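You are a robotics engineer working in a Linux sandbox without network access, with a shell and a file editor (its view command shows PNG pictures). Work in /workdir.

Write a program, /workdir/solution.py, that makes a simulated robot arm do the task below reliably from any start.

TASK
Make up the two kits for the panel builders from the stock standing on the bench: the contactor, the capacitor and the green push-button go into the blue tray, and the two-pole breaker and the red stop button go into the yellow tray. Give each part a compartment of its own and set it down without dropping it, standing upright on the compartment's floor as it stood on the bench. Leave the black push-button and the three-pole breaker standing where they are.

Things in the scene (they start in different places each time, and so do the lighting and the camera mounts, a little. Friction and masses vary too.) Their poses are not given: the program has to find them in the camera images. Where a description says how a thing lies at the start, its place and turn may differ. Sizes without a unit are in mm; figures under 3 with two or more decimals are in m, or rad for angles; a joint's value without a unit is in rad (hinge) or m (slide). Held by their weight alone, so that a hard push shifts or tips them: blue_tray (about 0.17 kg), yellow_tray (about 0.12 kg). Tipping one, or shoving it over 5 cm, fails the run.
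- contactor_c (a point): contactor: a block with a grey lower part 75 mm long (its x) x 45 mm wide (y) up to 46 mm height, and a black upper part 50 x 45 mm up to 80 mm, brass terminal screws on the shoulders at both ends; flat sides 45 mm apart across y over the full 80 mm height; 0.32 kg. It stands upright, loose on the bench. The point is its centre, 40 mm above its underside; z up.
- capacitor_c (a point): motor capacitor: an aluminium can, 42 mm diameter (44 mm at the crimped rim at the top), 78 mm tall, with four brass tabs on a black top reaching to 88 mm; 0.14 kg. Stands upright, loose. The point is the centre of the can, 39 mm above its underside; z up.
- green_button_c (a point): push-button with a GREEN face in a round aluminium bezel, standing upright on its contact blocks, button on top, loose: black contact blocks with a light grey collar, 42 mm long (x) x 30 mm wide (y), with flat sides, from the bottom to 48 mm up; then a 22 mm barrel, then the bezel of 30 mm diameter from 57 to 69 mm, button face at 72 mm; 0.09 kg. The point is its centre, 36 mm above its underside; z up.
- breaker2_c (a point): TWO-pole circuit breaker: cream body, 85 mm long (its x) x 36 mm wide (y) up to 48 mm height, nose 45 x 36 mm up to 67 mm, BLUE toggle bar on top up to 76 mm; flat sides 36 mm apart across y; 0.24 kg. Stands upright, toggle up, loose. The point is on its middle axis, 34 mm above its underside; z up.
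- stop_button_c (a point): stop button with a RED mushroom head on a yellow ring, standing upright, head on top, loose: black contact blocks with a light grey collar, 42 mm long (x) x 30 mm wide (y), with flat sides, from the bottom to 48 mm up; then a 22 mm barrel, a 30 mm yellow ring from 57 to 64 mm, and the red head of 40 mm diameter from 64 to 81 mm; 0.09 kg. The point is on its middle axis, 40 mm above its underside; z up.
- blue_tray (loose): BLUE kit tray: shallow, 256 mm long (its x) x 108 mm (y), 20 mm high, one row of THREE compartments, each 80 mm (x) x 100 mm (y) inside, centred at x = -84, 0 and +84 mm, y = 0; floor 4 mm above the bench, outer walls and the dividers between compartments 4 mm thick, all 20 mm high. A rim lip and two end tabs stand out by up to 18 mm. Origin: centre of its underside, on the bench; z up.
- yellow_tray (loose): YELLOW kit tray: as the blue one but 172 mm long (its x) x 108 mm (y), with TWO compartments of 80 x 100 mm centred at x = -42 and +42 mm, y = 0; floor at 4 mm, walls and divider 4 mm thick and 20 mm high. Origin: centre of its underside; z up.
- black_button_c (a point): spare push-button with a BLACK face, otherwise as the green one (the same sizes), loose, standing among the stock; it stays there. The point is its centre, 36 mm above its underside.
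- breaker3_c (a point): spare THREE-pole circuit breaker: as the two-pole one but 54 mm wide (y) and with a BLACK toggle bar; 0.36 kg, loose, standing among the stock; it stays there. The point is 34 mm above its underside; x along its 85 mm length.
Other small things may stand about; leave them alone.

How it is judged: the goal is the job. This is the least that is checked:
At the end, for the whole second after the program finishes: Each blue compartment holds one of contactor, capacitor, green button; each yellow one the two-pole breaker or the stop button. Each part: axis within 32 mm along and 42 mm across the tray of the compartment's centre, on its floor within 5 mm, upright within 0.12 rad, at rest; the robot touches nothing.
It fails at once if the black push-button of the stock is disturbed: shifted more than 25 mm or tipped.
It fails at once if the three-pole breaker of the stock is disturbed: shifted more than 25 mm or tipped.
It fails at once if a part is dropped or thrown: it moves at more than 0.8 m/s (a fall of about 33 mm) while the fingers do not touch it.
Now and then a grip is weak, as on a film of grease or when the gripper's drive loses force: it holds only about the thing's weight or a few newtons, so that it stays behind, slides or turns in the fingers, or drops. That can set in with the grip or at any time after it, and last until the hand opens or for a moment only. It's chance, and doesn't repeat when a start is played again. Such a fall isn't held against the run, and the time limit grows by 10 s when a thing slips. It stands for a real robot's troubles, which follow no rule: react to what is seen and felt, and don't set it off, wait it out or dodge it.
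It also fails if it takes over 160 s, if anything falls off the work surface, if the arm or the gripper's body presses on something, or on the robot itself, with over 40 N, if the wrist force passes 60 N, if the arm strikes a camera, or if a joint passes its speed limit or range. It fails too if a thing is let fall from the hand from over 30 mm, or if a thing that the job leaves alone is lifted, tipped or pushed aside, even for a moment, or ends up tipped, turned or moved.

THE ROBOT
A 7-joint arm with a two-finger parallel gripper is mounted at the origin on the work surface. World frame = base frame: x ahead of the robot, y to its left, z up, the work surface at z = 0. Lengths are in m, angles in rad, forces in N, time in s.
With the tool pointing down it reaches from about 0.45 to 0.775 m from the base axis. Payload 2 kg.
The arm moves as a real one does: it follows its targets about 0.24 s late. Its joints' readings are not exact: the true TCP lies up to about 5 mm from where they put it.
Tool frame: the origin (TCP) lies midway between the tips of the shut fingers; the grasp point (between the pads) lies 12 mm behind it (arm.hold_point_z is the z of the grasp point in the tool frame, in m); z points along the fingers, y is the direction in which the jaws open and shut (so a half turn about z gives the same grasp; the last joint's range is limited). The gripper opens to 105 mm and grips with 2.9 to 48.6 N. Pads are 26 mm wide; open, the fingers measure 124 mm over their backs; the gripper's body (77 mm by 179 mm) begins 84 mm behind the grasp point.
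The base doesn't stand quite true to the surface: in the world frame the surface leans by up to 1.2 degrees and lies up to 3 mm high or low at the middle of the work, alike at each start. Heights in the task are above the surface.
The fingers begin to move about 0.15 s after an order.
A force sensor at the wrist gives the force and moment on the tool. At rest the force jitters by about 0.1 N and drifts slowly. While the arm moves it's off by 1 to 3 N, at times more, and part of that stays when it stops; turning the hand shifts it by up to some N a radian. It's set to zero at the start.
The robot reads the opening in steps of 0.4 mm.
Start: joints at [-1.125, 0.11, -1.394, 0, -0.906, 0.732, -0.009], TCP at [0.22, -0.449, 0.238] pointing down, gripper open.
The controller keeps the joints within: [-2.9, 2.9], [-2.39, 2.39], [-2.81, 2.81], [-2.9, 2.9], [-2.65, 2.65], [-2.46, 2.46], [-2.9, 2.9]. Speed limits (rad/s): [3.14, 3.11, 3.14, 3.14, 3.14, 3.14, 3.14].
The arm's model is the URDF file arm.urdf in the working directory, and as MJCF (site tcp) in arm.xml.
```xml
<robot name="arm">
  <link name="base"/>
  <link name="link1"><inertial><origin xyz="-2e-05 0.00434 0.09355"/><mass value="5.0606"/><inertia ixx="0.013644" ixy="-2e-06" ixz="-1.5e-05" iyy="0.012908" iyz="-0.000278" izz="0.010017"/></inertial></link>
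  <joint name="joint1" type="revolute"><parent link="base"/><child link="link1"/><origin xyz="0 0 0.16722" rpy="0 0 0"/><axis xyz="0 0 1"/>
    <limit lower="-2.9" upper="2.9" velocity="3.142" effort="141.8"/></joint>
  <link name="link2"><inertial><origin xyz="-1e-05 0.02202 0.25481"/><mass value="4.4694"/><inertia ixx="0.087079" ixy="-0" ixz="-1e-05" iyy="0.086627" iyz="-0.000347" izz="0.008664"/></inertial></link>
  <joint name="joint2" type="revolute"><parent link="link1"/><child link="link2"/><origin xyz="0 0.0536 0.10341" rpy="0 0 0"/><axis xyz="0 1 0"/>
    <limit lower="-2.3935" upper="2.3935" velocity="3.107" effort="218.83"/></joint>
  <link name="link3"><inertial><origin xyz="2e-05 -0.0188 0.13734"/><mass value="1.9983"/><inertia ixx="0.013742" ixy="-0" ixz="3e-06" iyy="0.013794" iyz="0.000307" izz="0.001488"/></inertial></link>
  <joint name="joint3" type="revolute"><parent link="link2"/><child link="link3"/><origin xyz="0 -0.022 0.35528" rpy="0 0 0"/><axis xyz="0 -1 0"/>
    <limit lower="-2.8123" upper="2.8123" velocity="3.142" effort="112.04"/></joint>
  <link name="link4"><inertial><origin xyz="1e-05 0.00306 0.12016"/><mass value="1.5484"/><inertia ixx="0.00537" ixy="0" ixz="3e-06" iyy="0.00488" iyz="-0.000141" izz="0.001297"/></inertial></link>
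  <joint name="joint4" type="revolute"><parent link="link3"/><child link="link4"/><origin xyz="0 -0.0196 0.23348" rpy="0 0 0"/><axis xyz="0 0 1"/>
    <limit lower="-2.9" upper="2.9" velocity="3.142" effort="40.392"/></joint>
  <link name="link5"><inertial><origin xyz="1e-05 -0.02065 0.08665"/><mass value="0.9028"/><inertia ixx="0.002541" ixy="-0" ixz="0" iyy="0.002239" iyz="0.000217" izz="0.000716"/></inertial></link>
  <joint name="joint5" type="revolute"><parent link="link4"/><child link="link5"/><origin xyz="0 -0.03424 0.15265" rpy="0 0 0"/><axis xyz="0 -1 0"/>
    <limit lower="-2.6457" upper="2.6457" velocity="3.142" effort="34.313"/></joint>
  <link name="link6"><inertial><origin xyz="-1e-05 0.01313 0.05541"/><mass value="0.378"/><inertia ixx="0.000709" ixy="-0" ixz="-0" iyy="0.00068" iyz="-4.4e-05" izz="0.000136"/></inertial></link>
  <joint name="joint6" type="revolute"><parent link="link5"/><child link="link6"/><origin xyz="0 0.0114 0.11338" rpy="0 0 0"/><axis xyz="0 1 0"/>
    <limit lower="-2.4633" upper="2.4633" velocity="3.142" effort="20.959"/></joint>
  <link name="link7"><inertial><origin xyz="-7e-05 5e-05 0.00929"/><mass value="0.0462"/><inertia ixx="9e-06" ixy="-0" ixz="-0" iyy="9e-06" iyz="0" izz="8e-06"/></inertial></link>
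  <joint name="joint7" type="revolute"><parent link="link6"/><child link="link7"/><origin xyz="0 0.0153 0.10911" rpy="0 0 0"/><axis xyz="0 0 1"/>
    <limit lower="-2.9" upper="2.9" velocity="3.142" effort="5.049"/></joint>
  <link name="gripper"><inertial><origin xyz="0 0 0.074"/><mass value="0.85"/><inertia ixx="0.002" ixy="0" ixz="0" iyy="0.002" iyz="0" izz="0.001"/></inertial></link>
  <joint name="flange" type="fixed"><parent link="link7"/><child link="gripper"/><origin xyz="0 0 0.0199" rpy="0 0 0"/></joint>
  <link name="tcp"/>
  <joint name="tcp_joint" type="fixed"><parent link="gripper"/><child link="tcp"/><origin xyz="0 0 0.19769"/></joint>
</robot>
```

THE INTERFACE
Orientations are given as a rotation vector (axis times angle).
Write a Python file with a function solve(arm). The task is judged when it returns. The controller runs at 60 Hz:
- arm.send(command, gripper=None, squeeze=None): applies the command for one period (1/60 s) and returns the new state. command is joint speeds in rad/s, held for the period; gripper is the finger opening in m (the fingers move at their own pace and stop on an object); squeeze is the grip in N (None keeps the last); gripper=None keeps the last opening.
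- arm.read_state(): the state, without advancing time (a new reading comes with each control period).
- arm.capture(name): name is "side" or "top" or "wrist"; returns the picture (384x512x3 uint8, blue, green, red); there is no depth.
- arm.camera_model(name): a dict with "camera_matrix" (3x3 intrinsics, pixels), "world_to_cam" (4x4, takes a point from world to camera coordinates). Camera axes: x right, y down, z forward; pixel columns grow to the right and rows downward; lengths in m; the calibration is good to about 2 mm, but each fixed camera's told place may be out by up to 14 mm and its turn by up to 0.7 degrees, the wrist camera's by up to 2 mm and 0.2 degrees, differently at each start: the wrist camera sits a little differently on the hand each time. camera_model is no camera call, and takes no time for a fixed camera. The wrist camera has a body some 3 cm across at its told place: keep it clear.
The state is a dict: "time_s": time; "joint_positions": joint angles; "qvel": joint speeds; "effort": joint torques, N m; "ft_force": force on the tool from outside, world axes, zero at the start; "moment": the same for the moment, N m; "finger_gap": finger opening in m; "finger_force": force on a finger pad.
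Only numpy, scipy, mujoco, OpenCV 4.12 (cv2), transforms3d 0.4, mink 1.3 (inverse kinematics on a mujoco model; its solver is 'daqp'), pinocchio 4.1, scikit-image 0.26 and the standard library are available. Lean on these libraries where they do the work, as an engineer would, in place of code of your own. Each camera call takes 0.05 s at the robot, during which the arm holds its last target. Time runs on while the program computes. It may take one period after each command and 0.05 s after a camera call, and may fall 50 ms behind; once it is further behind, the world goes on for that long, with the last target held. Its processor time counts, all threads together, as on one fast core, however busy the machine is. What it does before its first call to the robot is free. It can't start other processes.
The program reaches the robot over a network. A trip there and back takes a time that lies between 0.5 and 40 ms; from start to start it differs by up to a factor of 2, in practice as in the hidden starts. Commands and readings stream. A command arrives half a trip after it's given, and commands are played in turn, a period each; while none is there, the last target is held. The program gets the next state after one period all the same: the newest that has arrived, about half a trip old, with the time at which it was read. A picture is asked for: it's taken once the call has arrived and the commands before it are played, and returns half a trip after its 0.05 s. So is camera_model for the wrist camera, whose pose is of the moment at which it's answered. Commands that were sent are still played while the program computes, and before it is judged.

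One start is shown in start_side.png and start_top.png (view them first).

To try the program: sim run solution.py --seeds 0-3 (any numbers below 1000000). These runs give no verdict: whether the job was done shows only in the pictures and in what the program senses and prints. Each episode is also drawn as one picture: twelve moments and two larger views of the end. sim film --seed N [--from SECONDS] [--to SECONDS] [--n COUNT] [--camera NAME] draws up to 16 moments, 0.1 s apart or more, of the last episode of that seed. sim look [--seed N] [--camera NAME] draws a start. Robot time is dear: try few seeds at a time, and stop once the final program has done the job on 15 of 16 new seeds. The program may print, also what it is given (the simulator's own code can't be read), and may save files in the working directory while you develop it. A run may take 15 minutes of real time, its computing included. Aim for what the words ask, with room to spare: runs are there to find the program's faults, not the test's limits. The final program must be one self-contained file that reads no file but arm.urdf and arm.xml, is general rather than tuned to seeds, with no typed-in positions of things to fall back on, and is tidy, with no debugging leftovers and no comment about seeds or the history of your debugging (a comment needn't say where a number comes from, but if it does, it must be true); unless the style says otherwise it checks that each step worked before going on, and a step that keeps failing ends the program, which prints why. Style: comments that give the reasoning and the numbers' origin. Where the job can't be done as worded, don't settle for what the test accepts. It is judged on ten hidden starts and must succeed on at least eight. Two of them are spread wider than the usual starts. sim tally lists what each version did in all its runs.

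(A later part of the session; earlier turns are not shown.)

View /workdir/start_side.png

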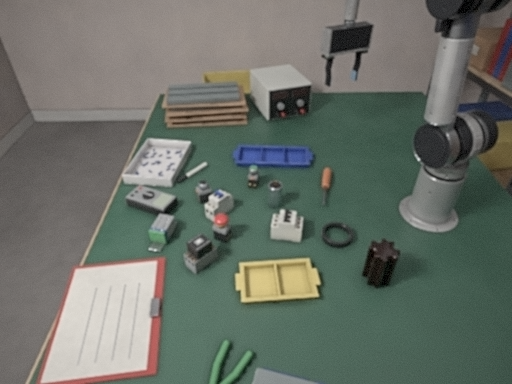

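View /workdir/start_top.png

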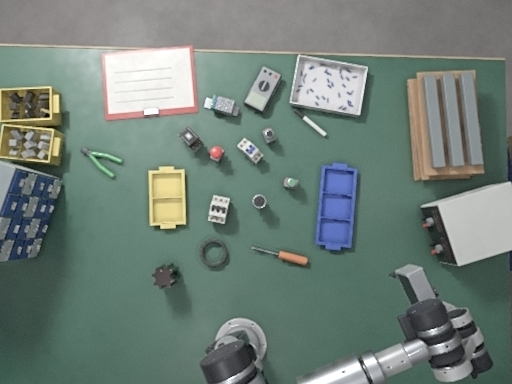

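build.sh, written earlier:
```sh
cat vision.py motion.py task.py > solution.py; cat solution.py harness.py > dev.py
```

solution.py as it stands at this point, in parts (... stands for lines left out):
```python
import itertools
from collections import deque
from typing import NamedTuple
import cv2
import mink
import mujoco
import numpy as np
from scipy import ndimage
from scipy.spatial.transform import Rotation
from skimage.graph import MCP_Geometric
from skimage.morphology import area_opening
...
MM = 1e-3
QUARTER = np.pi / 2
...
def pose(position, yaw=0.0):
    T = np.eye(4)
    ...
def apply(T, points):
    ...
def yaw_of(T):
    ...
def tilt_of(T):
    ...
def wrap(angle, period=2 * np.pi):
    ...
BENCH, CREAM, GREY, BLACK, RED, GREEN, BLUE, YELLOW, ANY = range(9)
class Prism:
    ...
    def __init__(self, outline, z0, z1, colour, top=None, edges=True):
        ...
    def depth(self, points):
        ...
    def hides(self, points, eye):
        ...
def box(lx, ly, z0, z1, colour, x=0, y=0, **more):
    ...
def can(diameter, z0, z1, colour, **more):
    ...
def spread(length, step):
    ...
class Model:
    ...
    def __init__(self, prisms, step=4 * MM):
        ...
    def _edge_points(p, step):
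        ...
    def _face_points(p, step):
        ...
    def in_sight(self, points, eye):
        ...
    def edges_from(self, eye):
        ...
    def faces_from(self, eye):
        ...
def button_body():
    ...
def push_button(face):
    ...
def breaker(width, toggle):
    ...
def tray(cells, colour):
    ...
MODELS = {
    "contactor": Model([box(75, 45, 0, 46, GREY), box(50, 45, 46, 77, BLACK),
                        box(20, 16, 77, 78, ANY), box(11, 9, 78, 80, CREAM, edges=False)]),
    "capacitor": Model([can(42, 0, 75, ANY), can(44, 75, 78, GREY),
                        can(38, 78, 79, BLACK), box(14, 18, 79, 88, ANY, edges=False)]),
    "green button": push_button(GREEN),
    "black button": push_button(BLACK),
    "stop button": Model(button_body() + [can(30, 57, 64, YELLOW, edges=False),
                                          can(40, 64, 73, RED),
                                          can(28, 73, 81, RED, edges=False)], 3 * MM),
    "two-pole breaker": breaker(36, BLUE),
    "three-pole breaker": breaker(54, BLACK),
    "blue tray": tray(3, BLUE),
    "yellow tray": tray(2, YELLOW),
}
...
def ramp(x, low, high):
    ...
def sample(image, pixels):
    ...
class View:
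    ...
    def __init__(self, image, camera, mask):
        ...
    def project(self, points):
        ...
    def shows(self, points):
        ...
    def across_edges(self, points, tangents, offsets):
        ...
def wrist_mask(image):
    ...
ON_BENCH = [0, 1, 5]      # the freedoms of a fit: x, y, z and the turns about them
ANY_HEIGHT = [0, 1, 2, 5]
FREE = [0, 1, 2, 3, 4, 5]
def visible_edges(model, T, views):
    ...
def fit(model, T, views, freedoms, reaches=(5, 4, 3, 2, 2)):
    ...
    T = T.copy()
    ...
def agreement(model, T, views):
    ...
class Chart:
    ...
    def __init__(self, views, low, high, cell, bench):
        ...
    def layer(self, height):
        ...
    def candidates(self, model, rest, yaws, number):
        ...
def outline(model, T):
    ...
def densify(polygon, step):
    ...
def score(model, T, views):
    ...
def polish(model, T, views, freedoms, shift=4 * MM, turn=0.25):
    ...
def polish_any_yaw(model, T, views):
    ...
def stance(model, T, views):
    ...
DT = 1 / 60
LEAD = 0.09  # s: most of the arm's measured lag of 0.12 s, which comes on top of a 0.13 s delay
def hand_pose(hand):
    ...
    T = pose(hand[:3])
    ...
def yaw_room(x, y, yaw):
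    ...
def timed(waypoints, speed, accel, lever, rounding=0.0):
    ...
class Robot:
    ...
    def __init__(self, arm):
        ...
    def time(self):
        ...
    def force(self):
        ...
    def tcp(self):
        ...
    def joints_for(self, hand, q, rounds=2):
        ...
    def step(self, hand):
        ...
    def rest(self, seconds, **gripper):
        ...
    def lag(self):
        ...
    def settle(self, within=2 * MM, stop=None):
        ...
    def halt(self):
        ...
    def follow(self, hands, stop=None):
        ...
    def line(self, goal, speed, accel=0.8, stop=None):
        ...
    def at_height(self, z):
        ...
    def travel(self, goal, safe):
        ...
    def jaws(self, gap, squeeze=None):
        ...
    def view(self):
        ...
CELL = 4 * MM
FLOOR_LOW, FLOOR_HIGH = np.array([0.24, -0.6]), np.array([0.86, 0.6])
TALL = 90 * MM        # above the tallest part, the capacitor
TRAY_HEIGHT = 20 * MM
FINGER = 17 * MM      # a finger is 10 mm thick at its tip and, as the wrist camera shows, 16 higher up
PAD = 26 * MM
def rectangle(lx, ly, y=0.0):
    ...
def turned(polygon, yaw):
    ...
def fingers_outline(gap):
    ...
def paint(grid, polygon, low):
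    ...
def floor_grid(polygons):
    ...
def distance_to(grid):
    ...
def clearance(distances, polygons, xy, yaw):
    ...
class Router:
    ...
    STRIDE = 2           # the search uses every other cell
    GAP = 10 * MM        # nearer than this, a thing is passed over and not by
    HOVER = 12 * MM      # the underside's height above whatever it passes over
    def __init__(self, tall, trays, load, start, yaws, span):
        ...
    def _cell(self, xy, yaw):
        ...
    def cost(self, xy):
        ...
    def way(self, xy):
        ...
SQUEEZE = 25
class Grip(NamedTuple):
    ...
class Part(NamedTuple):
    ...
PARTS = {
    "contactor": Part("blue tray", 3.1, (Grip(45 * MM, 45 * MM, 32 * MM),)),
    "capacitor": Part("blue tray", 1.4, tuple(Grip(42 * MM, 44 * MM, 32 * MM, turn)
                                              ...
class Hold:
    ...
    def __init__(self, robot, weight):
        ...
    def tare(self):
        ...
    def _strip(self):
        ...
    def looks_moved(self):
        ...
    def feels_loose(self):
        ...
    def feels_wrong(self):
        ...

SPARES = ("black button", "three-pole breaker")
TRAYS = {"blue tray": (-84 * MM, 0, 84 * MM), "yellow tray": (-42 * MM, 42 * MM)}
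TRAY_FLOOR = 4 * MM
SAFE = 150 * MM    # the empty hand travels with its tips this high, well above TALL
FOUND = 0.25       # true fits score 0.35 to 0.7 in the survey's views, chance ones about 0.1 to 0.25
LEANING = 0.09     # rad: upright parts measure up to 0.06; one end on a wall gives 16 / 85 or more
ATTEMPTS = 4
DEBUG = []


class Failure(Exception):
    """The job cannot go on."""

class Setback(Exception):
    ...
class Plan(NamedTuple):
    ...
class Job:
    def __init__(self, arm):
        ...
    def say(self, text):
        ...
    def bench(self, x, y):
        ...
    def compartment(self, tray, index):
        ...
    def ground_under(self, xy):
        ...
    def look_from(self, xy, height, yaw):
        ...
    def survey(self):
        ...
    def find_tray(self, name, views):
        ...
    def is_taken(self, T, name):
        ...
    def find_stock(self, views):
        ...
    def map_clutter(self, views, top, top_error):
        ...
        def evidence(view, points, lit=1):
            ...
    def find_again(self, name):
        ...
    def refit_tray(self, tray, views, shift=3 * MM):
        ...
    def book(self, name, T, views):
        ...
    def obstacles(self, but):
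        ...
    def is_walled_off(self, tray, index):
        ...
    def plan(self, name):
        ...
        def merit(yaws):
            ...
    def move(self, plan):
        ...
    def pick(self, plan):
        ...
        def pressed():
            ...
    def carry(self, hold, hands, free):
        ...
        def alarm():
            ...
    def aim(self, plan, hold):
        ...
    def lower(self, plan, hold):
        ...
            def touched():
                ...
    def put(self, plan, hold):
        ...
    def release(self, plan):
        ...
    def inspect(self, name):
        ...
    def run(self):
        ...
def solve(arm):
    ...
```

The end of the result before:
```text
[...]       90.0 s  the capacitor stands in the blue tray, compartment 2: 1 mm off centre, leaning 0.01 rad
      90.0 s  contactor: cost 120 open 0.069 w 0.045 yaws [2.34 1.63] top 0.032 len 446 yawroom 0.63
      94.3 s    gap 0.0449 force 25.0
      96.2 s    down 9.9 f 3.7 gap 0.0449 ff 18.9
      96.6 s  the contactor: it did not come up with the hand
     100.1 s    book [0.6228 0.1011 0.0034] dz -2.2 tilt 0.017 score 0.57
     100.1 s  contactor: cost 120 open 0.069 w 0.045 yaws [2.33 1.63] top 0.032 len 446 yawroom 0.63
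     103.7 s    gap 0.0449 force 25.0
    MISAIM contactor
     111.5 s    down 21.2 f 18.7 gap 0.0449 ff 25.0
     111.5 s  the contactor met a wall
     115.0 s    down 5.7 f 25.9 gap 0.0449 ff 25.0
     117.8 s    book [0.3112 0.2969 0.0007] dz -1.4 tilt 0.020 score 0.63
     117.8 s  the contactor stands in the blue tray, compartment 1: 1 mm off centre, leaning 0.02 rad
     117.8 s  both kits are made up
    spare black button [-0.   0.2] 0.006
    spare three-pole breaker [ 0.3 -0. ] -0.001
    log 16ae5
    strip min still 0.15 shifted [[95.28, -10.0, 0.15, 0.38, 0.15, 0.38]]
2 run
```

```bash
cd /workdir; sed -i 's/^ATTEMPTS = 4/ATTEMPTS = 5/' task.py; cat > head.py <<'E'
"""Make up two kits from the stock on the bench.

1. Survey. The top picture gives the trays roughly; ten wrist views give trays and parts to a few
   millimetres, by fitting solid models to their edges, and a map of everything else.
2. For each part, the easiest first: a close look, a grip from above, a low carry round the other
   things, a second look over the compartment, a set-down by feel, and a look at the result.
3. The grip is watched by touch and sight all the way. After a slip the part is set down, found
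   again and taken anew. A part that has fallen over is not stood up: the program ends and says so.
"""
E
mkdir -p devfiles; sh build.sh; cp dev.py devfiles/; cat head.py vision.py motion.py task.py | grep -v '#DBG$' | grep -v '^DEBUG = ' > solution.py; awk 'length>100{print FILENAME": "FNR": "length}' solution.py; sed -n '/^# -* motion/,$p' solution.py | head -420
```

```bash
cd /workdir; sed -n '/^class Job/,$p' solution.py
```

```text
solution.py: 79: 101
solution.py: 608: 102
solution.py: 662: 103
solution.py: 733: 105
solution.py: 736: 111
solution.py: 864: 101
solution.py: 935: 105
solution.py: 1001: 102
solution.py: 1013: 102
solution.py: 1051: 102
solution.py: 1089: 102
solution.py: 1101: 102
solution.py: 1102: 102
solution.py: 1103: 106
# -------------------------------------------------------------------- motion

DT = 1 / 60
LEAD = 0.09  # s: most of the arm's measured lag of 0.12 s, which comes on top of a 0.13 s delay


def hand_pose(hand):
    """The TCP's pose for (x, y, z, yaw, pitch): pointing down, then pitched about the jaw axis."""
    T = pose(hand[:3])
    T[:3, :3] = Rotation.from_euler("ZXY", [hand[3], np.pi, hand[4]]).as_matrix()
    return T


def yaw_room(x, y, yaw):
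    """How far the last joint is from its stops (2.9 rad) with the hand there. It is in the middle
    of its range when the tool's x axis points at the base."""
    return 2.9 - abs(yaw - np.pi - np.arctan2(y, x))


def timed(waypoints, speed, accel, lever, rounding=0.0):
    """Hand poses, one per period, along the waypoints from rest to rest. A turn counts as the
    way of a point `lever` from the axis; corners are rounded over about `rounding`."""
    scale = np.array([1, 1, 1, lever, lever])
    points = np.array(waypoints) * scale
    way = np.r_[0, np.cumsum(np.linalg.norm(np.diff(points, axis=0), axis=1) + 1e-9)]
    even = np.linspace(0, way[-1], int(way[-1] / MM) + 3)
    points = np.c_[tuple(np.interp(even, way, column) for column in points.T)]
    if rounding:
        pad = int(4 * rounding / MM) + 1
        points = np.pad(points, ((pad, pad), (0, 0)), "reflect", reflect_type="odd")
        points = ndimage.gaussian_filter1d(points, rounding / MM, axis=0)[pad:-pad]
    steps = np.linalg.norm(np.diff(points, axis=0), axis=1) + 1e-12
    heading = np.diff(points, axis=0) / steps[:, None]
    bend = np.linalg.norm(np.diff(heading, axis=0), axis=1) / steps[1:]
    v = np.r_[0, np.minimum(speed, np.sqrt(0.5 * accel / (bend + 1e-6))), 0]
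    for i in range(1, len(v)):
        v[i] = min(v[i], np.sqrt(v[i - 1] ** 2 + 2 * accel * steps[i - 1]))
    for i in range(len(v) - 2, -1, -1):
        v[i] = min(v[i], np.sqrt(v[i + 1] ** 2 + 2 * accel * steps[i]))
    clock = np.r_[0, np.cumsum(2 * steps / (v[1:] + v[:-1]))]
    ticks = np.arange(1, int(clock[-1] / DT) + 2) * DT
    # Aiming ahead by the lag brings the arm to rest sooner.
    gone = np.r_[0, np.cumsum(steps)]
    aim = np.interp(ticks, clock, gone) + LEAD * np.interp(ticks, clock, v)
    return np.c_[tuple(np.interp(aim, gone, column) for column in points.T)] / scale


class Robot:
    """Moves the hand. `hand` is the pose last ordered, `q` the joint target that goes with it."""

    def __init__(self, arm):
        self.arm = arm
        model = mujoco.MjModel.from_xml_path("arm.xml")
        self.ik, self.fk = mink.Configuration(model), mink.Configuration(model)
        self.reach = mink.FrameTask("tcp", "site", position_cost=1, orientation_cost=0.5)
        # The spare freedom keeps the forearm untwisted and the wrist bent as at the start. The
        # same place then gets the same joint angles, and so the same error in their readings.
        self.posture = mink.PostureTask(model, cost=np.array([0, 0, 0, 3, 3, 0, 0]) * 1e-3)
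        self.limits = [mink.ConfigurationLimit(model, min_distance_from_limits=0.03)]
        self.state = arm.read_state()
        self.q = np.array(self.state["joint_positions"])
        self.posture.set_target(self.q)
        T = self.tcp()
        middle = np.pi + np.arctan2(T[1, 3], T[0, 3])
        self.hand = np.r_[T[:3, 3], middle + wrap(yaw_of(T) - middle), 0]

    @property
    def time(self):
        return self.state["time_s"]

    @property
    def force(self):
        return np.array(self.state["ft_force"])

    def tcp(self):
        self.fk.update(self.state["joint_positions"])
        return self.fk.get_transform_frame_to_world("tcp", "site").as_matrix()

    def joints_for(self, hand, q, rounds=2):
        self.ik.update(q)
        self.reach.set_target(mink.SE3.from_matrix(hand_pose(hand)))
        for _ in range(rounds):
            velocity = mink.solve_ik(self.ik, [self.reach, self.posture], 1.0, "daqp",
                                     damping=1e-4, limits=self.limits)
            self.ik.integrate_inplace(velocity, 1.0)
        return self.ik.q.copy()

    def step(self, hand):
        speeds = (self.joints_for(hand, self.q) - self.q) / DT
        speeds /= max(1, abs(speeds).max() / 2.4)  # three quarters of the joints' limit
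        self.state = self.arm.send(speeds)
        self.q = self.q + speeds * DT
        self.hand = np.array(hand)

    def rest(self, seconds, **gripper):
        """Stand still; returns the mean force."""
        forces = []
        for _ in range(max(1, round(seconds / DT))):
            self.state = self.arm.send(np.zeros(7), **gripper)
            forces.append(self.force)
        return np.mean(forces, axis=0)

    def lag(self):
        return np.linalg.norm(self.tcp()[:3, 3] - self.hand[:3])

    def settle(self, within=2 * MM, stop=None):
        """Wait for the arm to catch up with its target. False if `stop` cut that short."""
        for _ in range(50):
            self.rest(DT)
            if stop and stop():
                self.halt()
                return False
            if self.lag() < within and abs(self.state["joint_positions"] - self.q).max() < 3 * within:
                break
        return True

    def halt(self):
        """Stop where the arm is now: its target is a quarter of a second ahead of it."""
        T = self.tcp()
        here = np.r_[T[:3, 3], self.hand[3] + wrap(yaw_of(T) - self.hand[3]), self.hand[4]]
        for hand in np.linspace(self.hand, here, 4)[1:]:
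            self.step(hand)

    def follow(self, hands, stop=None):
        """Play the poses. False if `stop` cut that short."""
        for hand in hands:
            self.step(hand)
            if stop and stop():
                self.halt()
                return False
        return True

    def line(self, goal, speed, accel=0.8, stop=None):
        return self.follow(timed([self.hand, goal], speed, accel, 0.2), stop)

    def at_height(self, z):
        return np.r_[self.hand[:2], z, self.hand[3:]]

    def travel(self, goal, safe):
        """Go to a pose with an empty hand, sideways only at the height `safe` or above."""
        way = [self.hand, self.at_height(max(self.hand[2], safe)),
               np.r_[goal[:2], max(goal[2], safe), goal[3:]], goal]
        self.follow(timed(way, 0.42, 1.2, 0.2, rounding=6 * MM))

    def jaws(self, gap, squeeze=None):
        """Order an opening and wait until the fingers have stopped."""
        self.rest(0.25, gripper=gap, squeeze=squeeze)
        gaps = []
        while len(gaps) < 7 or (abs(gaps[-1] - gaps[-7]) > 0.5 * MM and len(gaps) < 90):
            self.rest(DT)
            gaps.append(self.state["finger_gap"])
        return gaps[-1]

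    def view(self):
        """A wrist view, taken at rest because picture and camera pose are not of one moment."""
        self.settle()
        image = self.arm.capture("wrist")
        return View(image, self.arm.camera_model("wrist"), wrist_mask(image))


# ------------------------------------------------------------------ the floor

CELL = 4 * MM
FLOOR_LOW, FLOOR_HIGH = np.array([0.24, -0.6]), np.array([0.86, 0.6])
TALL = 90 * MM        # above the tallest part, the capacitor
TRAY_HEIGHT = 20 * MM
FINGER = 17 * MM      # a finger is 10 mm thick at its tip and, as the wrist camera shows, 16 higher up
PAD = 26 * MM


def rectangle(lx, ly, y=0.0):
    return np.array([[-1, -1], [1, -1], [1, 1], [-1, 1]]) * [lx / 2, ly / 2] + [0, y]


def turned(polygon, yaw):
    return polygon @ pose(0, yaw)[:2, :2].T


def fingers_outline(gap):
    return [rectangle(PAD, FINGER, side * (gap + FINGER) / 2) for side in (-1, 1)]


def paint(grid, polygon, low):
    """Fill a convex polygon into a grid whose first index runs along x."""
    cv2.fillConvexPoly(grid, np.rint((polygon - low)[:, ::-1] / CELL * 16).astype(np.int32), 1,
                       shift=4)


def floor_grid(polygons):
    grid = np.zeros(np.ceil((FLOOR_HIGH - FLOOR_LOW) / CELL - 1e-6).astype(int), np.uint8)
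    for polygon in polygons:
        paint(grid, polygon, FLOOR_LOW)
    return grid


def distance_to(grid):
    return cv2.distanceTransform(1 - grid, cv2.DIST_L2, cv2.DIST_MASK_PRECISE) * CELL


def clearance(distances, polygons, xy, yaw):
    """The least distance from the polygons, put at xy and yaw, to an obstacle."""
    points = np.vstack([densify(p, CELL) for p in polygons] + [p.mean(0) for p in polygons])
    cells = (turned(points, yaw) + xy - FLOOR_LOW) / CELL
    return ndimage.map_coordinates(distances, cells.T, order=1, mode="nearest").min()


class Router:
    """Ways over the bench for a held part, in x, y and yaw, round whatever stands tall.

    A part is carried a finger's breadth above the bench rather than over the others: if the grip
    gives, it comes down upright and on nothing else. Passing over things is dear, not forbidden.
    """

    STRIDE = 2           # the search uses every other cell
    GAP = 10 * MM        # nearer than this, a thing is passed over and not by
    HOVER = 12 * MM      # the underside's height above whatever it passes over

    def __init__(self, tall, trays, load, start, yaws, span):
        """`tall` and `trays` are distance maps, `load` the outlines of part and fingers in the
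        hand's frame, `yaws` those of the hand at the start and at the end."""
        self.tall, self.trays, self.load, self.start, self.yaws = tall, trays, load, start, yaws
        # Steps of 15 degrees, to 45 degrees beyond both ends.
        self.layers = np.arange(min(yaws) - np.pi / 4, max(yaws) + np.pi / 4, np.pi / 12)
        costs = []
        for yaw in self.layers:
            kernel = np.zeros((35, 35), np.uint8)
            for polygon in load:
                paint(kernel, turned(polygon, yaw), -17 * CELL)
            near, over = (cv2.erode(d, kernel)[::self.STRIDE, ::self.STRIDE] for d in (tall, trays))
            costs.append(1 + 3 * ramp(near, 0.035, 0.017) + 40 * ramp(near, 0.017, 0.011)
                         + 3 * ramp(over, 0.02, 0.008))
        costs = np.dstack(costs)
        x, y = np.indices(costs.shape[:2]) * self.STRIDE * CELL + FLOOR_LOW[:, None, None]
        radius = np.hypot(x, y)
        # Stay within reach, and within the `span` of y that has been surveyed: beyond it there
        # may be things tall enough to meet the gripper's body.
        costs += 100 * (ramp(radius, 0.77, 0.79) + ramp(radius, 0.39, 0.36)
                        + ramp(y, span[0], span[0] - 0.02) + ramp(y, span[1], span[1] + 0.02))[..., None]
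        costs += 100 * ramp(yaw_room(x[..., None], y[..., None], self.layers), 0.3, 0.15)
        # For the same reason the hand has done its turning before it nears the ends of the span.
        costs += ramp(np.minimum(y - span[0], span[1] - y), 0.08, 0.04)[..., None] * abs(self.layers - yaws[1])
        self.search = MCP_Geometric(costs, sampling=(1, 1, 1.5))
        self.costs = self.search.find_costs([self._cell(start, yaws[0])])[0]

    def _cell(self, xy, yaw):
        i, j = np.rint((xy - FLOOR_LOW) / (self.STRIDE * CELL)).astype(int)
        return i, j, abs(self.layers - yaw).argmin()

    def cost(self, xy):
        return self.costs[self._cell(xy, self.yaws[1])]

    def way(self, xy):
        """Rows of x, y, the underside's height above the bench and the yaw, 2 mm apart; and for
        each row whether the part could be set down there."""
        cells = np.array(self.search.traceback(self._cell(xy, self.yaws[1])))
        path = np.c_[FLOOR_LOW + cells[:, :2] * self.STRIDE * CELL, self.layers[cells[:, 2]]]
        path = np.vstack([[*self.start, self.yaws[0]], path[1:-1], [*xy, self.yaws[1]]])
        along = np.r_[0, np.cumsum(np.linalg.norm(np.diff(path, axis=0) * [1, 1, 0.05], axis=1))]
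        even = np.linspace(0, along[-1], int(along[-1] / (2 * MM)) + 2)
        path = np.c_[tuple(np.interp(even, along, column) for column in path.T)]
        path = np.pad(path, ((30, 30), (0, 0)), "reflect", reflect_type="odd")
        path = ndimage.gaussian_filter1d(path, 6, axis=0)[30:-30]
        near, over = (np.array([clearance(d, self.load, p[:2], p[2]) for p in path])
                      for d in (self.tall, self.trays))
        # Where it stands or is to stand closer than GAP to something, rising would not help.
        ends = np.minimum(np.arange(len(path)), np.arange(len(path))[::-1])
        allowed = np.where(np.arange(len(path)) == ends, near[0], near[-1]) - MM
        allowed = np.where(ends < 15, np.clip(allowed, 4 * MM, self.GAP), self.GAP)
        below = np.where(near < allowed, TALL, np.where(over < self.GAP, TRAY_HEIGHT, 0))
        # No dips between obstacles, and ramps in place of steps.
        below = np.minimum(np.maximum.accumulate(below), np.maximum.accumulate(below[::-1])[::-1])
        below = ndimage.uniform_filter1d(ndimage.maximum_filter1d(below, 25), 21)
        free = (near > 0.8 * self.GAP) & (over > 0.5 * self.GAP)
        free[[0, -1]] = True
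        return np.c_[path[:, :2], below + self.HOVER, path[:, 2]], free


# ------------------------------------------------------------------- the grip

# N. Eight times the heaviest part's weight, yet so little that a part which is pushed against
# something slides between the pads well before the wrist's limit of 60 N.
SQUEEZE = 25


class Grip(NamedTuple):
    """A way of taking a part from above."""
    width: float             # of the part between the pads
    girth: float             # of what the open jaws have to pass on the way down
    tips: float              # height of the fingertips above the part's underside
    turn: float = 0.0        # of the hand against the part


class Part(NamedTuple):
    tray: str
    weight: float
    grips: tuple


# The pads are centred 12 mm above the tips. That is put at or just above each part's centre, so
# that it hangs upright even in a weak grip; the tips then also stay above the trays' walls.
# The stop button is held lower, for its head to clear the fingers where they step outwards;
# beside a tray's rim it has to be taken higher, by its ends.
PARTS = {
    "contactor": Part("blue tray", 3.1, (Grip(45 * MM, 45 * MM, 32 * MM),)),
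    "capacitor": Part("blue tray", 1.4, tuple(Grip(42 * MM, 44 * MM, 32 * MM, turn)
                                              for turn in np.arange(12) * np.pi / 12)),
    "green button": Part("blue tray", 0.9, (Grip(30 * MM, 30 * MM, 25 * MM),)),
    "two-pole breaker": Part("yellow tray", 2.4, (Grip(36 * MM, 36 * MM, 28 * MM),)),
    "stop button": Part("yellow tray", 0.9, (Grip(30 * MM, 40 * MM, 14 * MM),
                                             Grip(42 * MM, 46 * MM, 25 * MM, QUARTER))),
}


class Hold:
    """Watches a part in the hand by touch and by sight. Made just after the jaws have shut."""

    def __init__(self, robot, weight):
        self.robot, self.weight = robot, weight
        self.gap = robot.state["finger_gap"]
        self.first = self.last = self._strip()
        self.tare()

    def tare(self):
        self.force = self.robot.rest(0.15)
        self.recent = deque([np.zeros(3)] * 12, maxlen=12)

    def _strip(self):
        """Level edges in the strip of the wrist picture, between the camera's bracket and the
        right finger, that the held part fills. They are scaled so that lighting hardly counts."""
        strip = self.robot.arm.capture("wrist")[150:330, 214:250].astype(np.float32)
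        slope = cv2.Sobel(np.log(cv2.GaussianBlur(strip, (0, 0), 1) + 30), -1, 0, 1, scale=1 / 8)
        power = (slope * slope).sum(2)
        return np.sqrt(power / (cv2.GaussianBlur(power, (0, 0), 2.5) + 0.04 ** 2))[:, 8:-8]

    def looks_moved(self):
        """Sliding or turning shifts the part along the strip, about a pixel per millimetre; index
        40 is no shift. The first strip reveals a slow creep, the last is more alike in lighting.
        In recorded carries a held part nearly always matched one by over 0.4, a slipped one
        mostly by under 0.3."""
        strip = self._strip()
        matches = np.array([cv2.matchTemplate(strip, old[40:165], cv2.TM_CCOEFF_NORMED)[:, 0]
                            for old in (self.first, self.last)])
        still, best = matches[:, 37:44].max(1), matches.max(1)
        if (best > np.maximum([0.4, 0.3], still + 0.1)).any() or still.max() < 0.3:
            return True
        self.last = strip
        return False

    def feels_loose(self):
        state = self.robot.state
        return (abs(state["finger_gap"] - self.gap) > 2 * MM
                or state["finger_force"] < 0.3 * SQUEEZE)

    def feels_wrong(self):
        """To be asked every period. The force jitters by some 0.4 N on the move, so a loss of
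        weight is judged over 0.2 s; a knock is larger and is judged at once."""
        self.recent.append(self.robot.force - self.force)
        recent = np.array(self.recent)
        return (self.feels_loose() or recent[:, 2].mean() > 0.4 + 0.3 * self.weight
                or np.linalg.norm(recent[-2:].mean(0)) > 4.5)


# -------------------------------------------------------------------- the job

SPARES = ("black button", "three-pole breaker")
TRAYS = {"blue tray": (-84 * MM, 0, 84 * MM), "yellow tray": (-42 * MM, 42 * MM)}
TRAY_FLOOR = 4 * MM
SAFE = 150 * MM    # the empty hand travels with its tips this high, well above TALL
FOUND = 0.25       # true fits score 0.35 to 0.7 in the survey's views, chance ones about 0.1 to 0.25
LEANING = 0.09     # rad: upright parts measure up to 0.06; one end on a wall gives 16 / 85 or more
ATTEMPTS = 5


class Failure(Exception):
    """The job cannot go on."""


class Setback(Exception):
    """A step did not work; the part has to be found again and can be tried anew."""


class Plan(NamedTuple):
    cost: float
    name: str
    grip: Grip
    opening: float
    compartment: int
    router: Router


class Job:
    def __init__(self, arm):
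        self.robot = Robot(arm)
        self.poses = {}            # of trays and parts, by name
        self.placed = {}           # name: (tray, compartment)
        self.plane = np.zeros(3)   # the bench: height in mid-reach, slopes along x and y
        self.clutter = None
        self.setbacks = dict.fromkeys(PARTS, 0)

    def say(self, text):
        print(f"{self.robot.time:6.1f} s  {text}")

    def bench(self, x, y):
        return self.plane[0] + self.plane[1] * (x - 0.55) + self.plane[2] * y

    def compartment(self, tray, index):
        return self.poses[tray] @ pose([TRAYS[tray][index], 0, TRAY_FLOOR])

    def ground_under(self, xy):
        """The height of the bench at xy, or of a tray's floor if xy is in one."""
        point = np.r_[xy, 0]
        in_tray = any((abs(apply(np.linalg.inv(self.poses[tray]), point)[:2])
                       < [centres[-1] + 40 * MM, 50 * MM]).all() for tray, centres in TRAYS.items())
        return self.bench(*xy) + TRAY_FLOOR * in_tray

    # ---- looking

    def look_from(self, xy, height, yaw):
        """A view with the camera, which sits 66 mm ahead of the TCP and 24 mm aside, above xy."""
        tcp = xy + turned(np.array([0.066, -0.024]), yaw)
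```

```text
class Job:
    def __init__(self, arm):
        self.robot = Robot(arm)
        self.poses = {}            # of trays and parts, by name
        self.placed = {}           # name: (tray, compartment)
        self.plane = np.zeros(3)   # the bench: height in mid-reach, slopes along x and y
        self.clutter = None
        self.setbacks = dict.fromkeys(PARTS, 0)

    def say(self, text):
        print(f"{self.robot.time:6.1f} s  {text}")

    def bench(self, x, y):
        return self.plane[0] + self.plane[1] * (x - 0.55) + self.plane[2] * y

    def compartment(self, tray, index):
        return self.poses[tray] @ pose([TRAYS[tray][index], 0, TRAY_FLOOR])

    def ground_under(self, xy):
        """The height of the bench at xy, or of a tray's floor if xy is in one."""
        point = np.r_[xy, 0]
        in_tray = any((abs(apply(np.linalg.inv(self.poses[tray]), point)[:2])
                       < [centres[-1] + 40 * MM, 50 * MM]).all() for tray, centres in TRAYS.items())
        return self.bench(*xy) + TRAY_FLOOR * in_tray

    # ---- looking

    def look_from(self, xy, height, yaw):
        """A view with the camera, which sits 66 mm ahead of the TCP and 24 mm aside, above xy."""
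        tcp = xy + turned(np.array([0.066, -0.024]), yaw)
        tcp *= np.clip(np.linalg.norm(tcp), 0.36, 0.76) / np.linalg.norm(tcp)
        ground = self.bench(*tcp)
        self.robot.travel(np.r_[tcp, ground + height, yaw, 0], ground + SAFE)
        return self.robot.view()

    def survey(self):
        """Find the trays roughly in the top picture, then everything in ten wrist views: two of
        each tray and six that cover the reach between them."""
        arm = self.robot.arm
        image = arm.capture("top")
        top = View(image, arm.camera_model("top"), np.ones(image.shape[:2], bool))
        chart = Chart([top], FLOOR_LOW, FLOOR_HIGH, 5 * MM, self.bench)
        for name in TRAYS:
            self.poses[name] = chart.candidates(MODELS[name], np.eye(4),
                                                np.arange(0, np.pi, np.pi / 36), 1)[0]
        rough = self.poses["blue tray"][:2, 3].copy()
        right, left = sorted((self.poses[name][:2, 3] for name in TRAYS), key=lambda p: p[1])
        middle = (right[1] + left[1]) / 2
        sweep = [np.array([x, middle + y]) for x, y in
                 [(0.66, -0.09), (0.55, -0.09), (0.43, -0.09), (0.43, 0.09), (0.55, 0.09), (0.66, 0.09)]]
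        spots = [right + [-0.06, 0.03], right + [0.04, 0.03], *sweep,
                 left + [0.04, -0.03], left + [-0.06, -0.03]]
        views = [self.look_from(spot, 0.28, np.pi) for spot in spots]
        for name in TRAYS:
            if not self.find_tray(name, views):
                raise Failure(f"the {name} is not to be seen")
        self.find_stock(views)
        missing = [name for name in PARTS if name not in self.poses]
        if missing:
            self.say("looking again for: " + ", ".join(missing))
            views += [self.look_from(spot * [1.2, 1.5] - [0.13, 0], 0.24, 0.75 * np.pi)
                      for spot in sweep[::-1]]
            self.find_stock(views)
        missing = [name for name in PARTS if name not in self.poses]
        if missing:
            raise Failure("not to be seen: " + ", ".join(missing))
        x, y, z = np.array([T[:3, 3] for T in self.poses.values()]).T
        A = np.c_[np.ones(len(x)), x - 0.55, y]
        self.plane = np.linalg.solve(A.T @ A + np.diag([0, 0.01, 0.01]), A.T @ z)
        self.map_clutter(views, top, self.poses["blue tray"][:2, 3] - rough)

    def find_tray(self, name, views):
        model, T = MODELS[name], self.poses[name]
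        chart = Chart(views, T[:2, 3] - 0.2, T[:2, 3] + 0.2, 3 * MM, self.bench)
        T = chart.candidates(model, np.eye(4), yaw_of(T) + np.arange(-0.24, 0.25, 0.03), 1)[0]
        T = polish(model, T, views, ANY_HEIGHT, turn=0.03)
        if score(model, T, views) < FOUND:
            return False
        self.poses[name] = T
        return True

    def is_taken(self, T, name):
        return any(np.linalg.norm(T[:2, 3] - P[:2, 3]) < 30 * MM
                   for other, P in self.poses.items() if other not in TRAYS and other != name)

    def find_stock(self, views):
        """The surest match is taken first, so that a part's place is not given to its look-alike.
        A spare that is not found is still kept clear of, as clutter."""
        chart = Chart(views, (0.28, -0.38), (0.82, 0.38), 3 * MM, self.bench)
        guesses = []
        for name in (*PARTS, *SPARES):
            if name not in self.poses:
                model = MODELS[name]
                for T in chart.candidates(model, np.eye(4), np.arange(0, np.pi, np.pi / 12), 4):
                    T = fit(model, T, views, ANY_HEIGHT)
                    guesses.append((score(model, T, views), name, T))
        for value, name, T in sorted(guesses, key=lambda guess: -guess[0]):
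            if name not in self.poses and value > 0.7 * FOUND and not self.is_taken(T, name):
                T = polish_any_yaw(MODELS[name], T, views)
                if score(MODELS[name], T, views) > FOUND:
                    self.poses[name] = T

    def map_clutter(self, views, top, top_error):
        """Mark as clutter, taken to be tall, whatever no view shows to be bench or a known thing.
        The coarser top picture speaks only for the places the wrist views have missed."""
        ground = Chart(views, FLOOR_LOW, FLOOR_HIGH, CELL, self.bench).ground + [0, 0, 10 * MM]

        def evidence(view, points, lit=1):
            clear = view.mask.copy()
            for name in self.poses.keys() - TRAYS.keys():
                corners = view.project(apply(self.poses[name], MODELS[name].corners))
                cv2.fillConvexPoly(clear, cv2.convexHull(corners.astype(np.int32)), 0)
            # Shrinking the bench keeps thin things, such as a screwdriver's shaft, on the map.
            bench = cv2.erode(clear * lit * view.colours[..., BENCH], np.ones((4, 4)))
            pixels = view.project(points)
            return sample(cv2.erode(clear, np.ones((7, 7))), pixels) > 0.9, sample(bench, pixels) > 80

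        seen, free = np.any([evidence(view, ground) for view in views], axis=0)
        # From that far, glossy black things take on the bench's hue, and only their darkness tells.
        grey = cv2.GaussianBlur(cv2.cvtColor(top.image, cv2.COLOR_BGR2GRAY), (0, 0), 1)
        top_seen, top_free = evidence(top, ground - [*top_error, 0],
                                      grey > 0.8 * cv2.medianBlur(grey, 41))
        clutter = np.where(seen, ~free, top_seen & ~top_free)
        known = distance_to(floor_grid(outline(MODELS[n], T) for n, T in self.poses.items()))
        self.clutter = area_opening((clutter & (known > 14 * MM)).astype(np.uint8), 8)

    def find_again(self, name):
        """Look for a part around where it was left, and at the trays and parts it may have nudged."""
        xy, model = self.poses[name][:2, 3], MODELS[name]
        yaw = self.robot.hand[3]
        views = [self.look_from(xy + turned(np.array(offset), yaw), 0.19, yaw)
                 for offset in [(0.03, -0.06), (-0.03, 0), (0.03, 0.06)]]
        for tray in TRAYS:
            if np.linalg.norm(self.poses[tray][:2, 3] - xy) < 0.17:
                self.refit_tray(tray, views, shift=10 * MM)
        chart = Chart(views, xy - 0.15, xy + 0.15, 3 * MM, self.bench)
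        fits = [polish_any_yaw(model, T, views)
                for T in chart.candidates(model, np.eye(4), np.arange(0, np.pi, np.pi / 12), 3)
                if not self.is_taken(T, name)]
        if fits:
            self.book(name, max(fits, key=lambda F: score(model, F, views)), views)
        if not fits or score(model, self.poses[name], views) < FOUND:
            raise Failure(f"the {name} no longer stands near where it was left; it may have tipped")
        for other in self.placed.keys() - {name}:
            if np.linalg.norm(self.poses[other][:2, 3] - xy) < 0.1:
                del self.placed[other]
                self.book(other, polish(MODELS[other], self.poses[other], views, ANY_HEIGHT), views)

    def refit_tray(self, tray, views, shift=3 * MM):
        T = polish(MODELS[tray], self.poses[tray], views, ON_BENCH, shift, turn=0.03)
        if score(MODELS[tray], T, views) > FOUND:
            self.poses[tray] = T

    def book(self, name, T, views):
        """Note the part's pose, from an upright fit T, and count the part as placed if it stands
        upright on the floor of a free compartment, within the walls."""
        model, tray = MODELS[name], PARTS[name].tray
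        found = stance(model, T, views)
        upright = tilt_of(found) < LEANING
        self.poses[name] = T = T if upright else found
        for index in range(len(TRAYS[tray])):
            inside = np.linalg.inv(self.compartment(tray, index)) @ T
            foot = apply(inside, model.prisms[0].corners)
            # 3 mm is allowed for the error of sight; on top of the walls it would be 16 mm high.
            if (upright and (abs(foot[:, :2]) < [43 * MM, 53 * MM]).all() and inside[2, 3] < 8 * MM
                    and score(model, T, views) > FOUND and (tray, index) not in self.placed.values()):
                self.placed[name] = (tray, index)
                self.say(f"the {name} stands in the {tray}, compartment {index + 1}: "
                         f"{np.linalg.norm(inside[:2, 3]) / MM:.0f} mm off centre, "
                         f"leaning {tilt_of(found):.2f} rad")

    # ---- planning

    def obstacles(self, but):
        """Distances to what stands tall, and to the trays' rims."""
        tall = floor_grid(outline(MODELS[name], T) for name, T in self.poses.items()
                          if name not in TRAYS and name != but)
        rims = floor_grid(apply(self.poses[name], wall.corners[:4])[:, :2]
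                          for name in TRAYS for wall in MODELS[name].prisms if wall.edges)
        return distance_to(tall | self.clutter), distance_to(rims)

    def is_walled_off(self, tray, index):
        """Whether a spare stands in front of the compartment. Such a one is best filled first,
        while there is still a way over the next."""
        inside = np.linalg.inv(self.compartment(tray, index))
        corners = [apply(inside @ self.poses[name], MODELS[name].corners)[:, :2]
                   for name in SPARES if name in self.poses]
        return any((abs(c) < [0.055, 0.13]).all(1).any() for c in corners)

    def plan(self, name):
        """The grip with the most room for the fingers, and the compartment with the best way."""
        part, T = PARTS[name], self.poses[name]
        # Every part ends with its length along the compartment's longer side, across the tray.
        xy, across = T[:2, 3], yaw_of(self.poses[part.tray]) + QUARTER
        tall, rims = self.obstacles(name)
        options = []
        for rank, grip in enumerate(part.grips):
            yaw = yaw_of(T) + grip.turn
            near = np.minimum(tall, rims) if grip.tips < TRAY_HEIGHT + 4 * MM else tall
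            for spare in np.arange(5, 13) * MM:
                room = clearance(near, fingers_outline(grip.girth + 2 * spare), xy, yaw)
                liking = (-abs(wrap(yaw - across, np.pi)) * MM if name == "capacitor"
                          else -rank * 4 * MM)
                options.append((min(room, spare) + 0.1 * min(room, 0.02) + liking, room, spare, grip))
        _, room, spare, grip = max(options)
        yaw = yaw_of(T) + grip.turn
        # The top of a part that leans towards a finger needs the jaws that much wider.
        spare += abs(T[:2, 2] @ [-np.sin(yaw), np.cos(yaw)]) * (MODELS[name].height - grip.tips)
        load = [outline(MODELS[name], pose(0, -grip.turn)), *fingers_outline(grip.width)]
        ys = [xy[1]] + [self.compartment(tray, end)[1, 3] for tray in TRAYS for end in (0, -1)]
        goals = {index: self.compartment(part.tray, index)[:2, 3]
                 for index in range(len(TRAYS[part.tray]))
                 if (part.tray, index) not in self.placed.values()}

        def merit(yaws):
            """Half a turn gives the same grip: keep the last joint off its stops, and turn little."""
            room = min(yaw_room(*xy, yaws[0]), *(yaw_room(*goal, yaws[1]) for goal in goals.values()))
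            return 20 * min(room, 0.45) - abs(yaws[1] - yaws[0]) - 0.1 * abs(yaws[0] - self.robot.hand[3])

        halves = np.arange(-1, 3) * np.pi
        yaws = max(itertools.product(yaw % np.pi + halves, across % np.pi + halves), key=merit)
        router = Router(tall, rims, load, xy, yaws, (min(ys) - 0.01, max(ys) + 0.01))
        cost, index = min((router.cost(goal) - 100 * self.is_walled_off(part.tray, index), index)
                          for index, goal in goals.items())
        # A part that is hemmed in waits until its neighbours have gone.
        cost += 3000 * ramp(room, 8 * MM, 0)
        return Plan(cost, name, grip, min(grip.girth + 2 * spare, 0.1), index, router)

    # ---- handling

    def move(self, plan):
        robot, name, grip = self.robot, plan.name, plan.grip
        tray = PARTS[name].tray
        way, free = plan.router.way(self.compartment(tray, plan.compartment)[:2, 3])
        hold = self.pick(plan)
        hands = np.c_[way, np.zeros(len(way))]
        hands[:, 2] += self.bench(*way[:, :2].T) + grip.tips
        # The way begins where the close look put the part, not where the survey did.
        shift = robot.hand - hands[0]
        hands += np.outer(ramp(np.arange(len(hands)), min(40, len(hands) - 1), 0),
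                          shift * [1, 1, 0, 1, 0])
        try:
            self.carry(hold, hands, free)
            self.aim(plan, hold)
        except Setback:
            self.lower(plan, hold)
            self.release(plan)
            raise
        self.put(plan, hold)
        self.release(plan)
        self.inspect(name)

    def pick(self, plan):
        """Look at the part with the hand turned as it will be to take it, then take it."""
        robot, name, grip = self.robot, plan.name, plan.grip
        model, T, yaw = MODELS[name], self.poses[name], plan.router.yaws[0]
        robot.rest(DT, gripper=plan.opening, squeeze=SQUEEZE)
        views = [self.look_from(T[:2, 3] + turned(np.array([0, 0.05]), yaw), SAFE, yaw)]
        seen = polish(model, T, views, ON_BENCH, turn=0.1)
        if score(model, seen, views) > FOUND:
            T = seen
        elif not self.setbacks[name]:  # after a setback it has just been found from three views
            raise Setback("it is not quite where it was seen")
        if name != "capacitor":
            yaw += wrap(yaw_of(T) + grip.turn - yaw, np.pi)
        # The bench's plane is a better height than one part's fit, unless a slip has left the part
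        # on a rim. Then the hand is pitched as the part leans, so that it hangs upright afterwards.
        ground = self.ground_under(T[:2, 3])
        if tilt_of(T) < LEANING and T[2, 3] < ground + 8 * MM:
            T = pose([*T[:2, 3], ground])
        tips = apply(T, np.array([0, 0, grip.tips]))
        pitch = -np.arcsin(T[:2, 2] @ [np.cos(yaw), np.sin(yaw)])
        robot.line(np.r_[tips[:2], T[2, 3] + TALL + 15 * MM, yaw, pitch], 0.3, 1.0)
        robot.settle(3 * MM)
        empty = robot.rest(0.05)

        def pressed():
            return robot.force[2] - empty[2] > 5

        if not (robot.line(robot.at_height(tips[2]), 0.14, 0.6, pressed)
                and robot.settle(stop=pressed)):
            raise Setback("the fingers met something on the way down")
        gap = robot.jaws(0, SQUEEZE)
        if abs(gap - grip.width) > 5 * MM:
            robot.jaws(plan.opening)
            raise Setback(f"the jaws shut to {gap / MM:.0f} mm")
        return Hold(robot, PARTS[name].weight)

    def carry(self, hold, hands, free):
        """Lift the part and take it along `hands`. If the grip gives, end with a Setback at the
        nearest of the `free` places, where it can be set down."""
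        robot = self.robot
        robot.line(robot.at_height(min(hands[0, 2], robot.hand[2] + Router.HOVER)), 0.08, 0.4)
        robot.settle()
        hold.tare()
        if hold.feels_loose() or hold.looks_moved():
            raise Setback("it did not come up with the hand")
        periods = itertools.count(1)

        def alarm():
            return hold.feels_wrong() or (next(periods) % 36 == 0 and hold.looks_moved())

        at = 0
        for _ in range(6):
            if robot.follow(timed([robot.hand, *hands[at:]], 0.16, 0.4, 0.06, 5 * MM), alarm):
                if robot.settle(stop=alarm):
                    return
            at = np.linalg.norm((hands - robot.hand) * [1, 1, 0, 0.08, 0], axis=1).argmin()
            before = hold.force
            hold.tare()
            change = hold.force - before
            if (hold.feels_loose() or hold.looks_moved() or np.linalg.norm(change) > 4.5
                    or change[2] > 0.45 + 0.35 * hold.weight):
                break
        places = np.flatnonzero(free)
        to = places[abs(places - at).argmin()]
        if to != at and robot.state["finger_gap"] > 15 * MM:
            rest = hands[np.linspace(at, to, abs(to - at) + 1).round().astype(int)]
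            rest[:, 2] = np.maximum(rest[:, 2], robot.hand[2])
            robot.follow(timed([robot.hand, *rest], 0.08, 0.3, 0.08, 4 * MM),
                         lambda: np.linalg.norm(robot.force - hold.force) > 6)
            robot.settle()
        raise Setback("it slipped on the way")

    def aim(self, plan, hold):
        """Centre the part over its compartment by a view from here. The camera's error is the same
        as at the close look before the pick, so the two cancel."""
        robot, tray = self.robot, PARTS[plan.name].tray
        self.refit_tray(tray, [robot.view()])
        goal = self.compartment(tray, plan.compartment)
        yaw = robot.hand[3] + wrap(yaw_of(goal) + QUARTER - robot.hand[3], np.pi)
        robot.line(np.r_[goal[:2, 3], robot.hand[2], yaw, 0], 0.05, 0.4)
        if hold.feels_loose() or hold.looks_moved():
            raise Setback("it slipped above the tray")

    def lower(self, plan, hold):
        """Lower the part until it is felt to stand; returns how high its underside is then,
        above the bench, if it has not moved in the hand."""
        robot = self.robot
        ground = self.bench(*robot.hand[:2]) + plan.grip.tips
        if robot.state["finger_gap"] > 15 * MM:
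            hanging = robot.rest(0.1)[2]
            # Low enough to be felt through a grip that holds no more than the part's weight.
            limit = 0.7 + 0.7 * hold.weight
            recent = deque([0.0] * 3, maxlen=3)

            def touched():
                recent.append(robot.force[2] - hanging)
                return np.mean(recent) > limit

            # The arm is stiff and late, so the stretch in which rim or floor can be met is taken
            # slowly. It is listed twice, to go on after a touch that turns out to be noise.
            for height, speed in ((34 * MM, 0.03), (-6 * MM, 0.015), (-6 * MM, 0.015)):
                if robot.hand[2] > ground + height + 0.1 * MM:
                    arrived = robot.line(robot.at_height(ground + height), speed, 0.4, touched)
                    if not arrived and robot.rest(0.1)[2] - hanging > 0.6 * limit:
                        break
        return robot.tcp()[2, 3] - ground

    def put(self, plan, hold):
        """Lower the part into its compartment; if it lands on a wall, lift it and aim again."""
        robot = self.robot
        above = robot.hand.copy()
        for _ in range(ATTEMPTS):
            halfway_up_the_wall = (TRAY_FLOOR + TRAY_HEIGHT) / 2 + 2 * MM
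            if self.lower(plan, hold) < halfway_up_the_wall or hold.looks_moved():
                return
            self.say(f"the {plan.name} met a wall")
            robot.line(above, 0.05, 0.4)
            try:
                self.aim(plan, hold)
            except Setback:
                self.lower(plan, hold)
                return
        raise Failure(f"the {plan.name} does not go into its compartment")

    def release(self, plan):
        """Open as far as the neighbours allow and rise."""
        robot, grip = self.robot, plan.grip
        xy, yaw = robot.hand[:2], robot.hand[3]
        room = clearance(plan.router.tall, fingers_outline(grip.girth), xy, yaw)
        most = 5 * MM if grip.tips < TRAY_HEIGHT else 8 * MM  # low tips are between the walls
        robot.jaws(grip.girth + 2 * np.clip(room / 2, 4 * MM, most))
        self.poses[plan.name] = pose([*xy, self.bench(*xy)], yaw - grip.turn)

    def inspect(self, name):
        """Two views from either side tell whether the part stands on the floor and upright."""
        model, T, yaw = MODELS[name], self.poses[name], self.robot.hand[3]
        views = [self.look_from(T[:2, 3] + turned(np.array([0, side]), yaw), SAFE, yaw)
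                 for side in (0.05, -0.04)]
        self.refit_tray(PARTS[name].tray, views)
        T[2, 3] += TRAY_FLOOR
        self.book(name, polish(model, T, views, ANY_HEIGHT), views)
        if name not in self.placed:
            raise Setback("it does not stand right in its compartment")

    def run(self):
        self.survey()
        while len(self.placed) < len(PARTS):
            plan = min((self.plan(name) for name in PARTS if name not in self.placed),
                       key=lambda plan: plan.cost)
            try:
                self.move(plan)
            except Setback as setback:
                self.say(f"the {plan.name}: {setback}")
                self.find_again(plan.name)
                self.setbacks[plan.name] += 1
                if plan.name not in self.placed and self.setbacks[plan.name] == ATTEMPTS:
                    raise Failure(f"the {plan.name} was tried {ATTEMPTS} times") from setback
        self.say("both kits are made up")


def solve(arm):
    try:
        Job(arm).run()
    except Failure as failure:
        print("Gave up:", failure)
```

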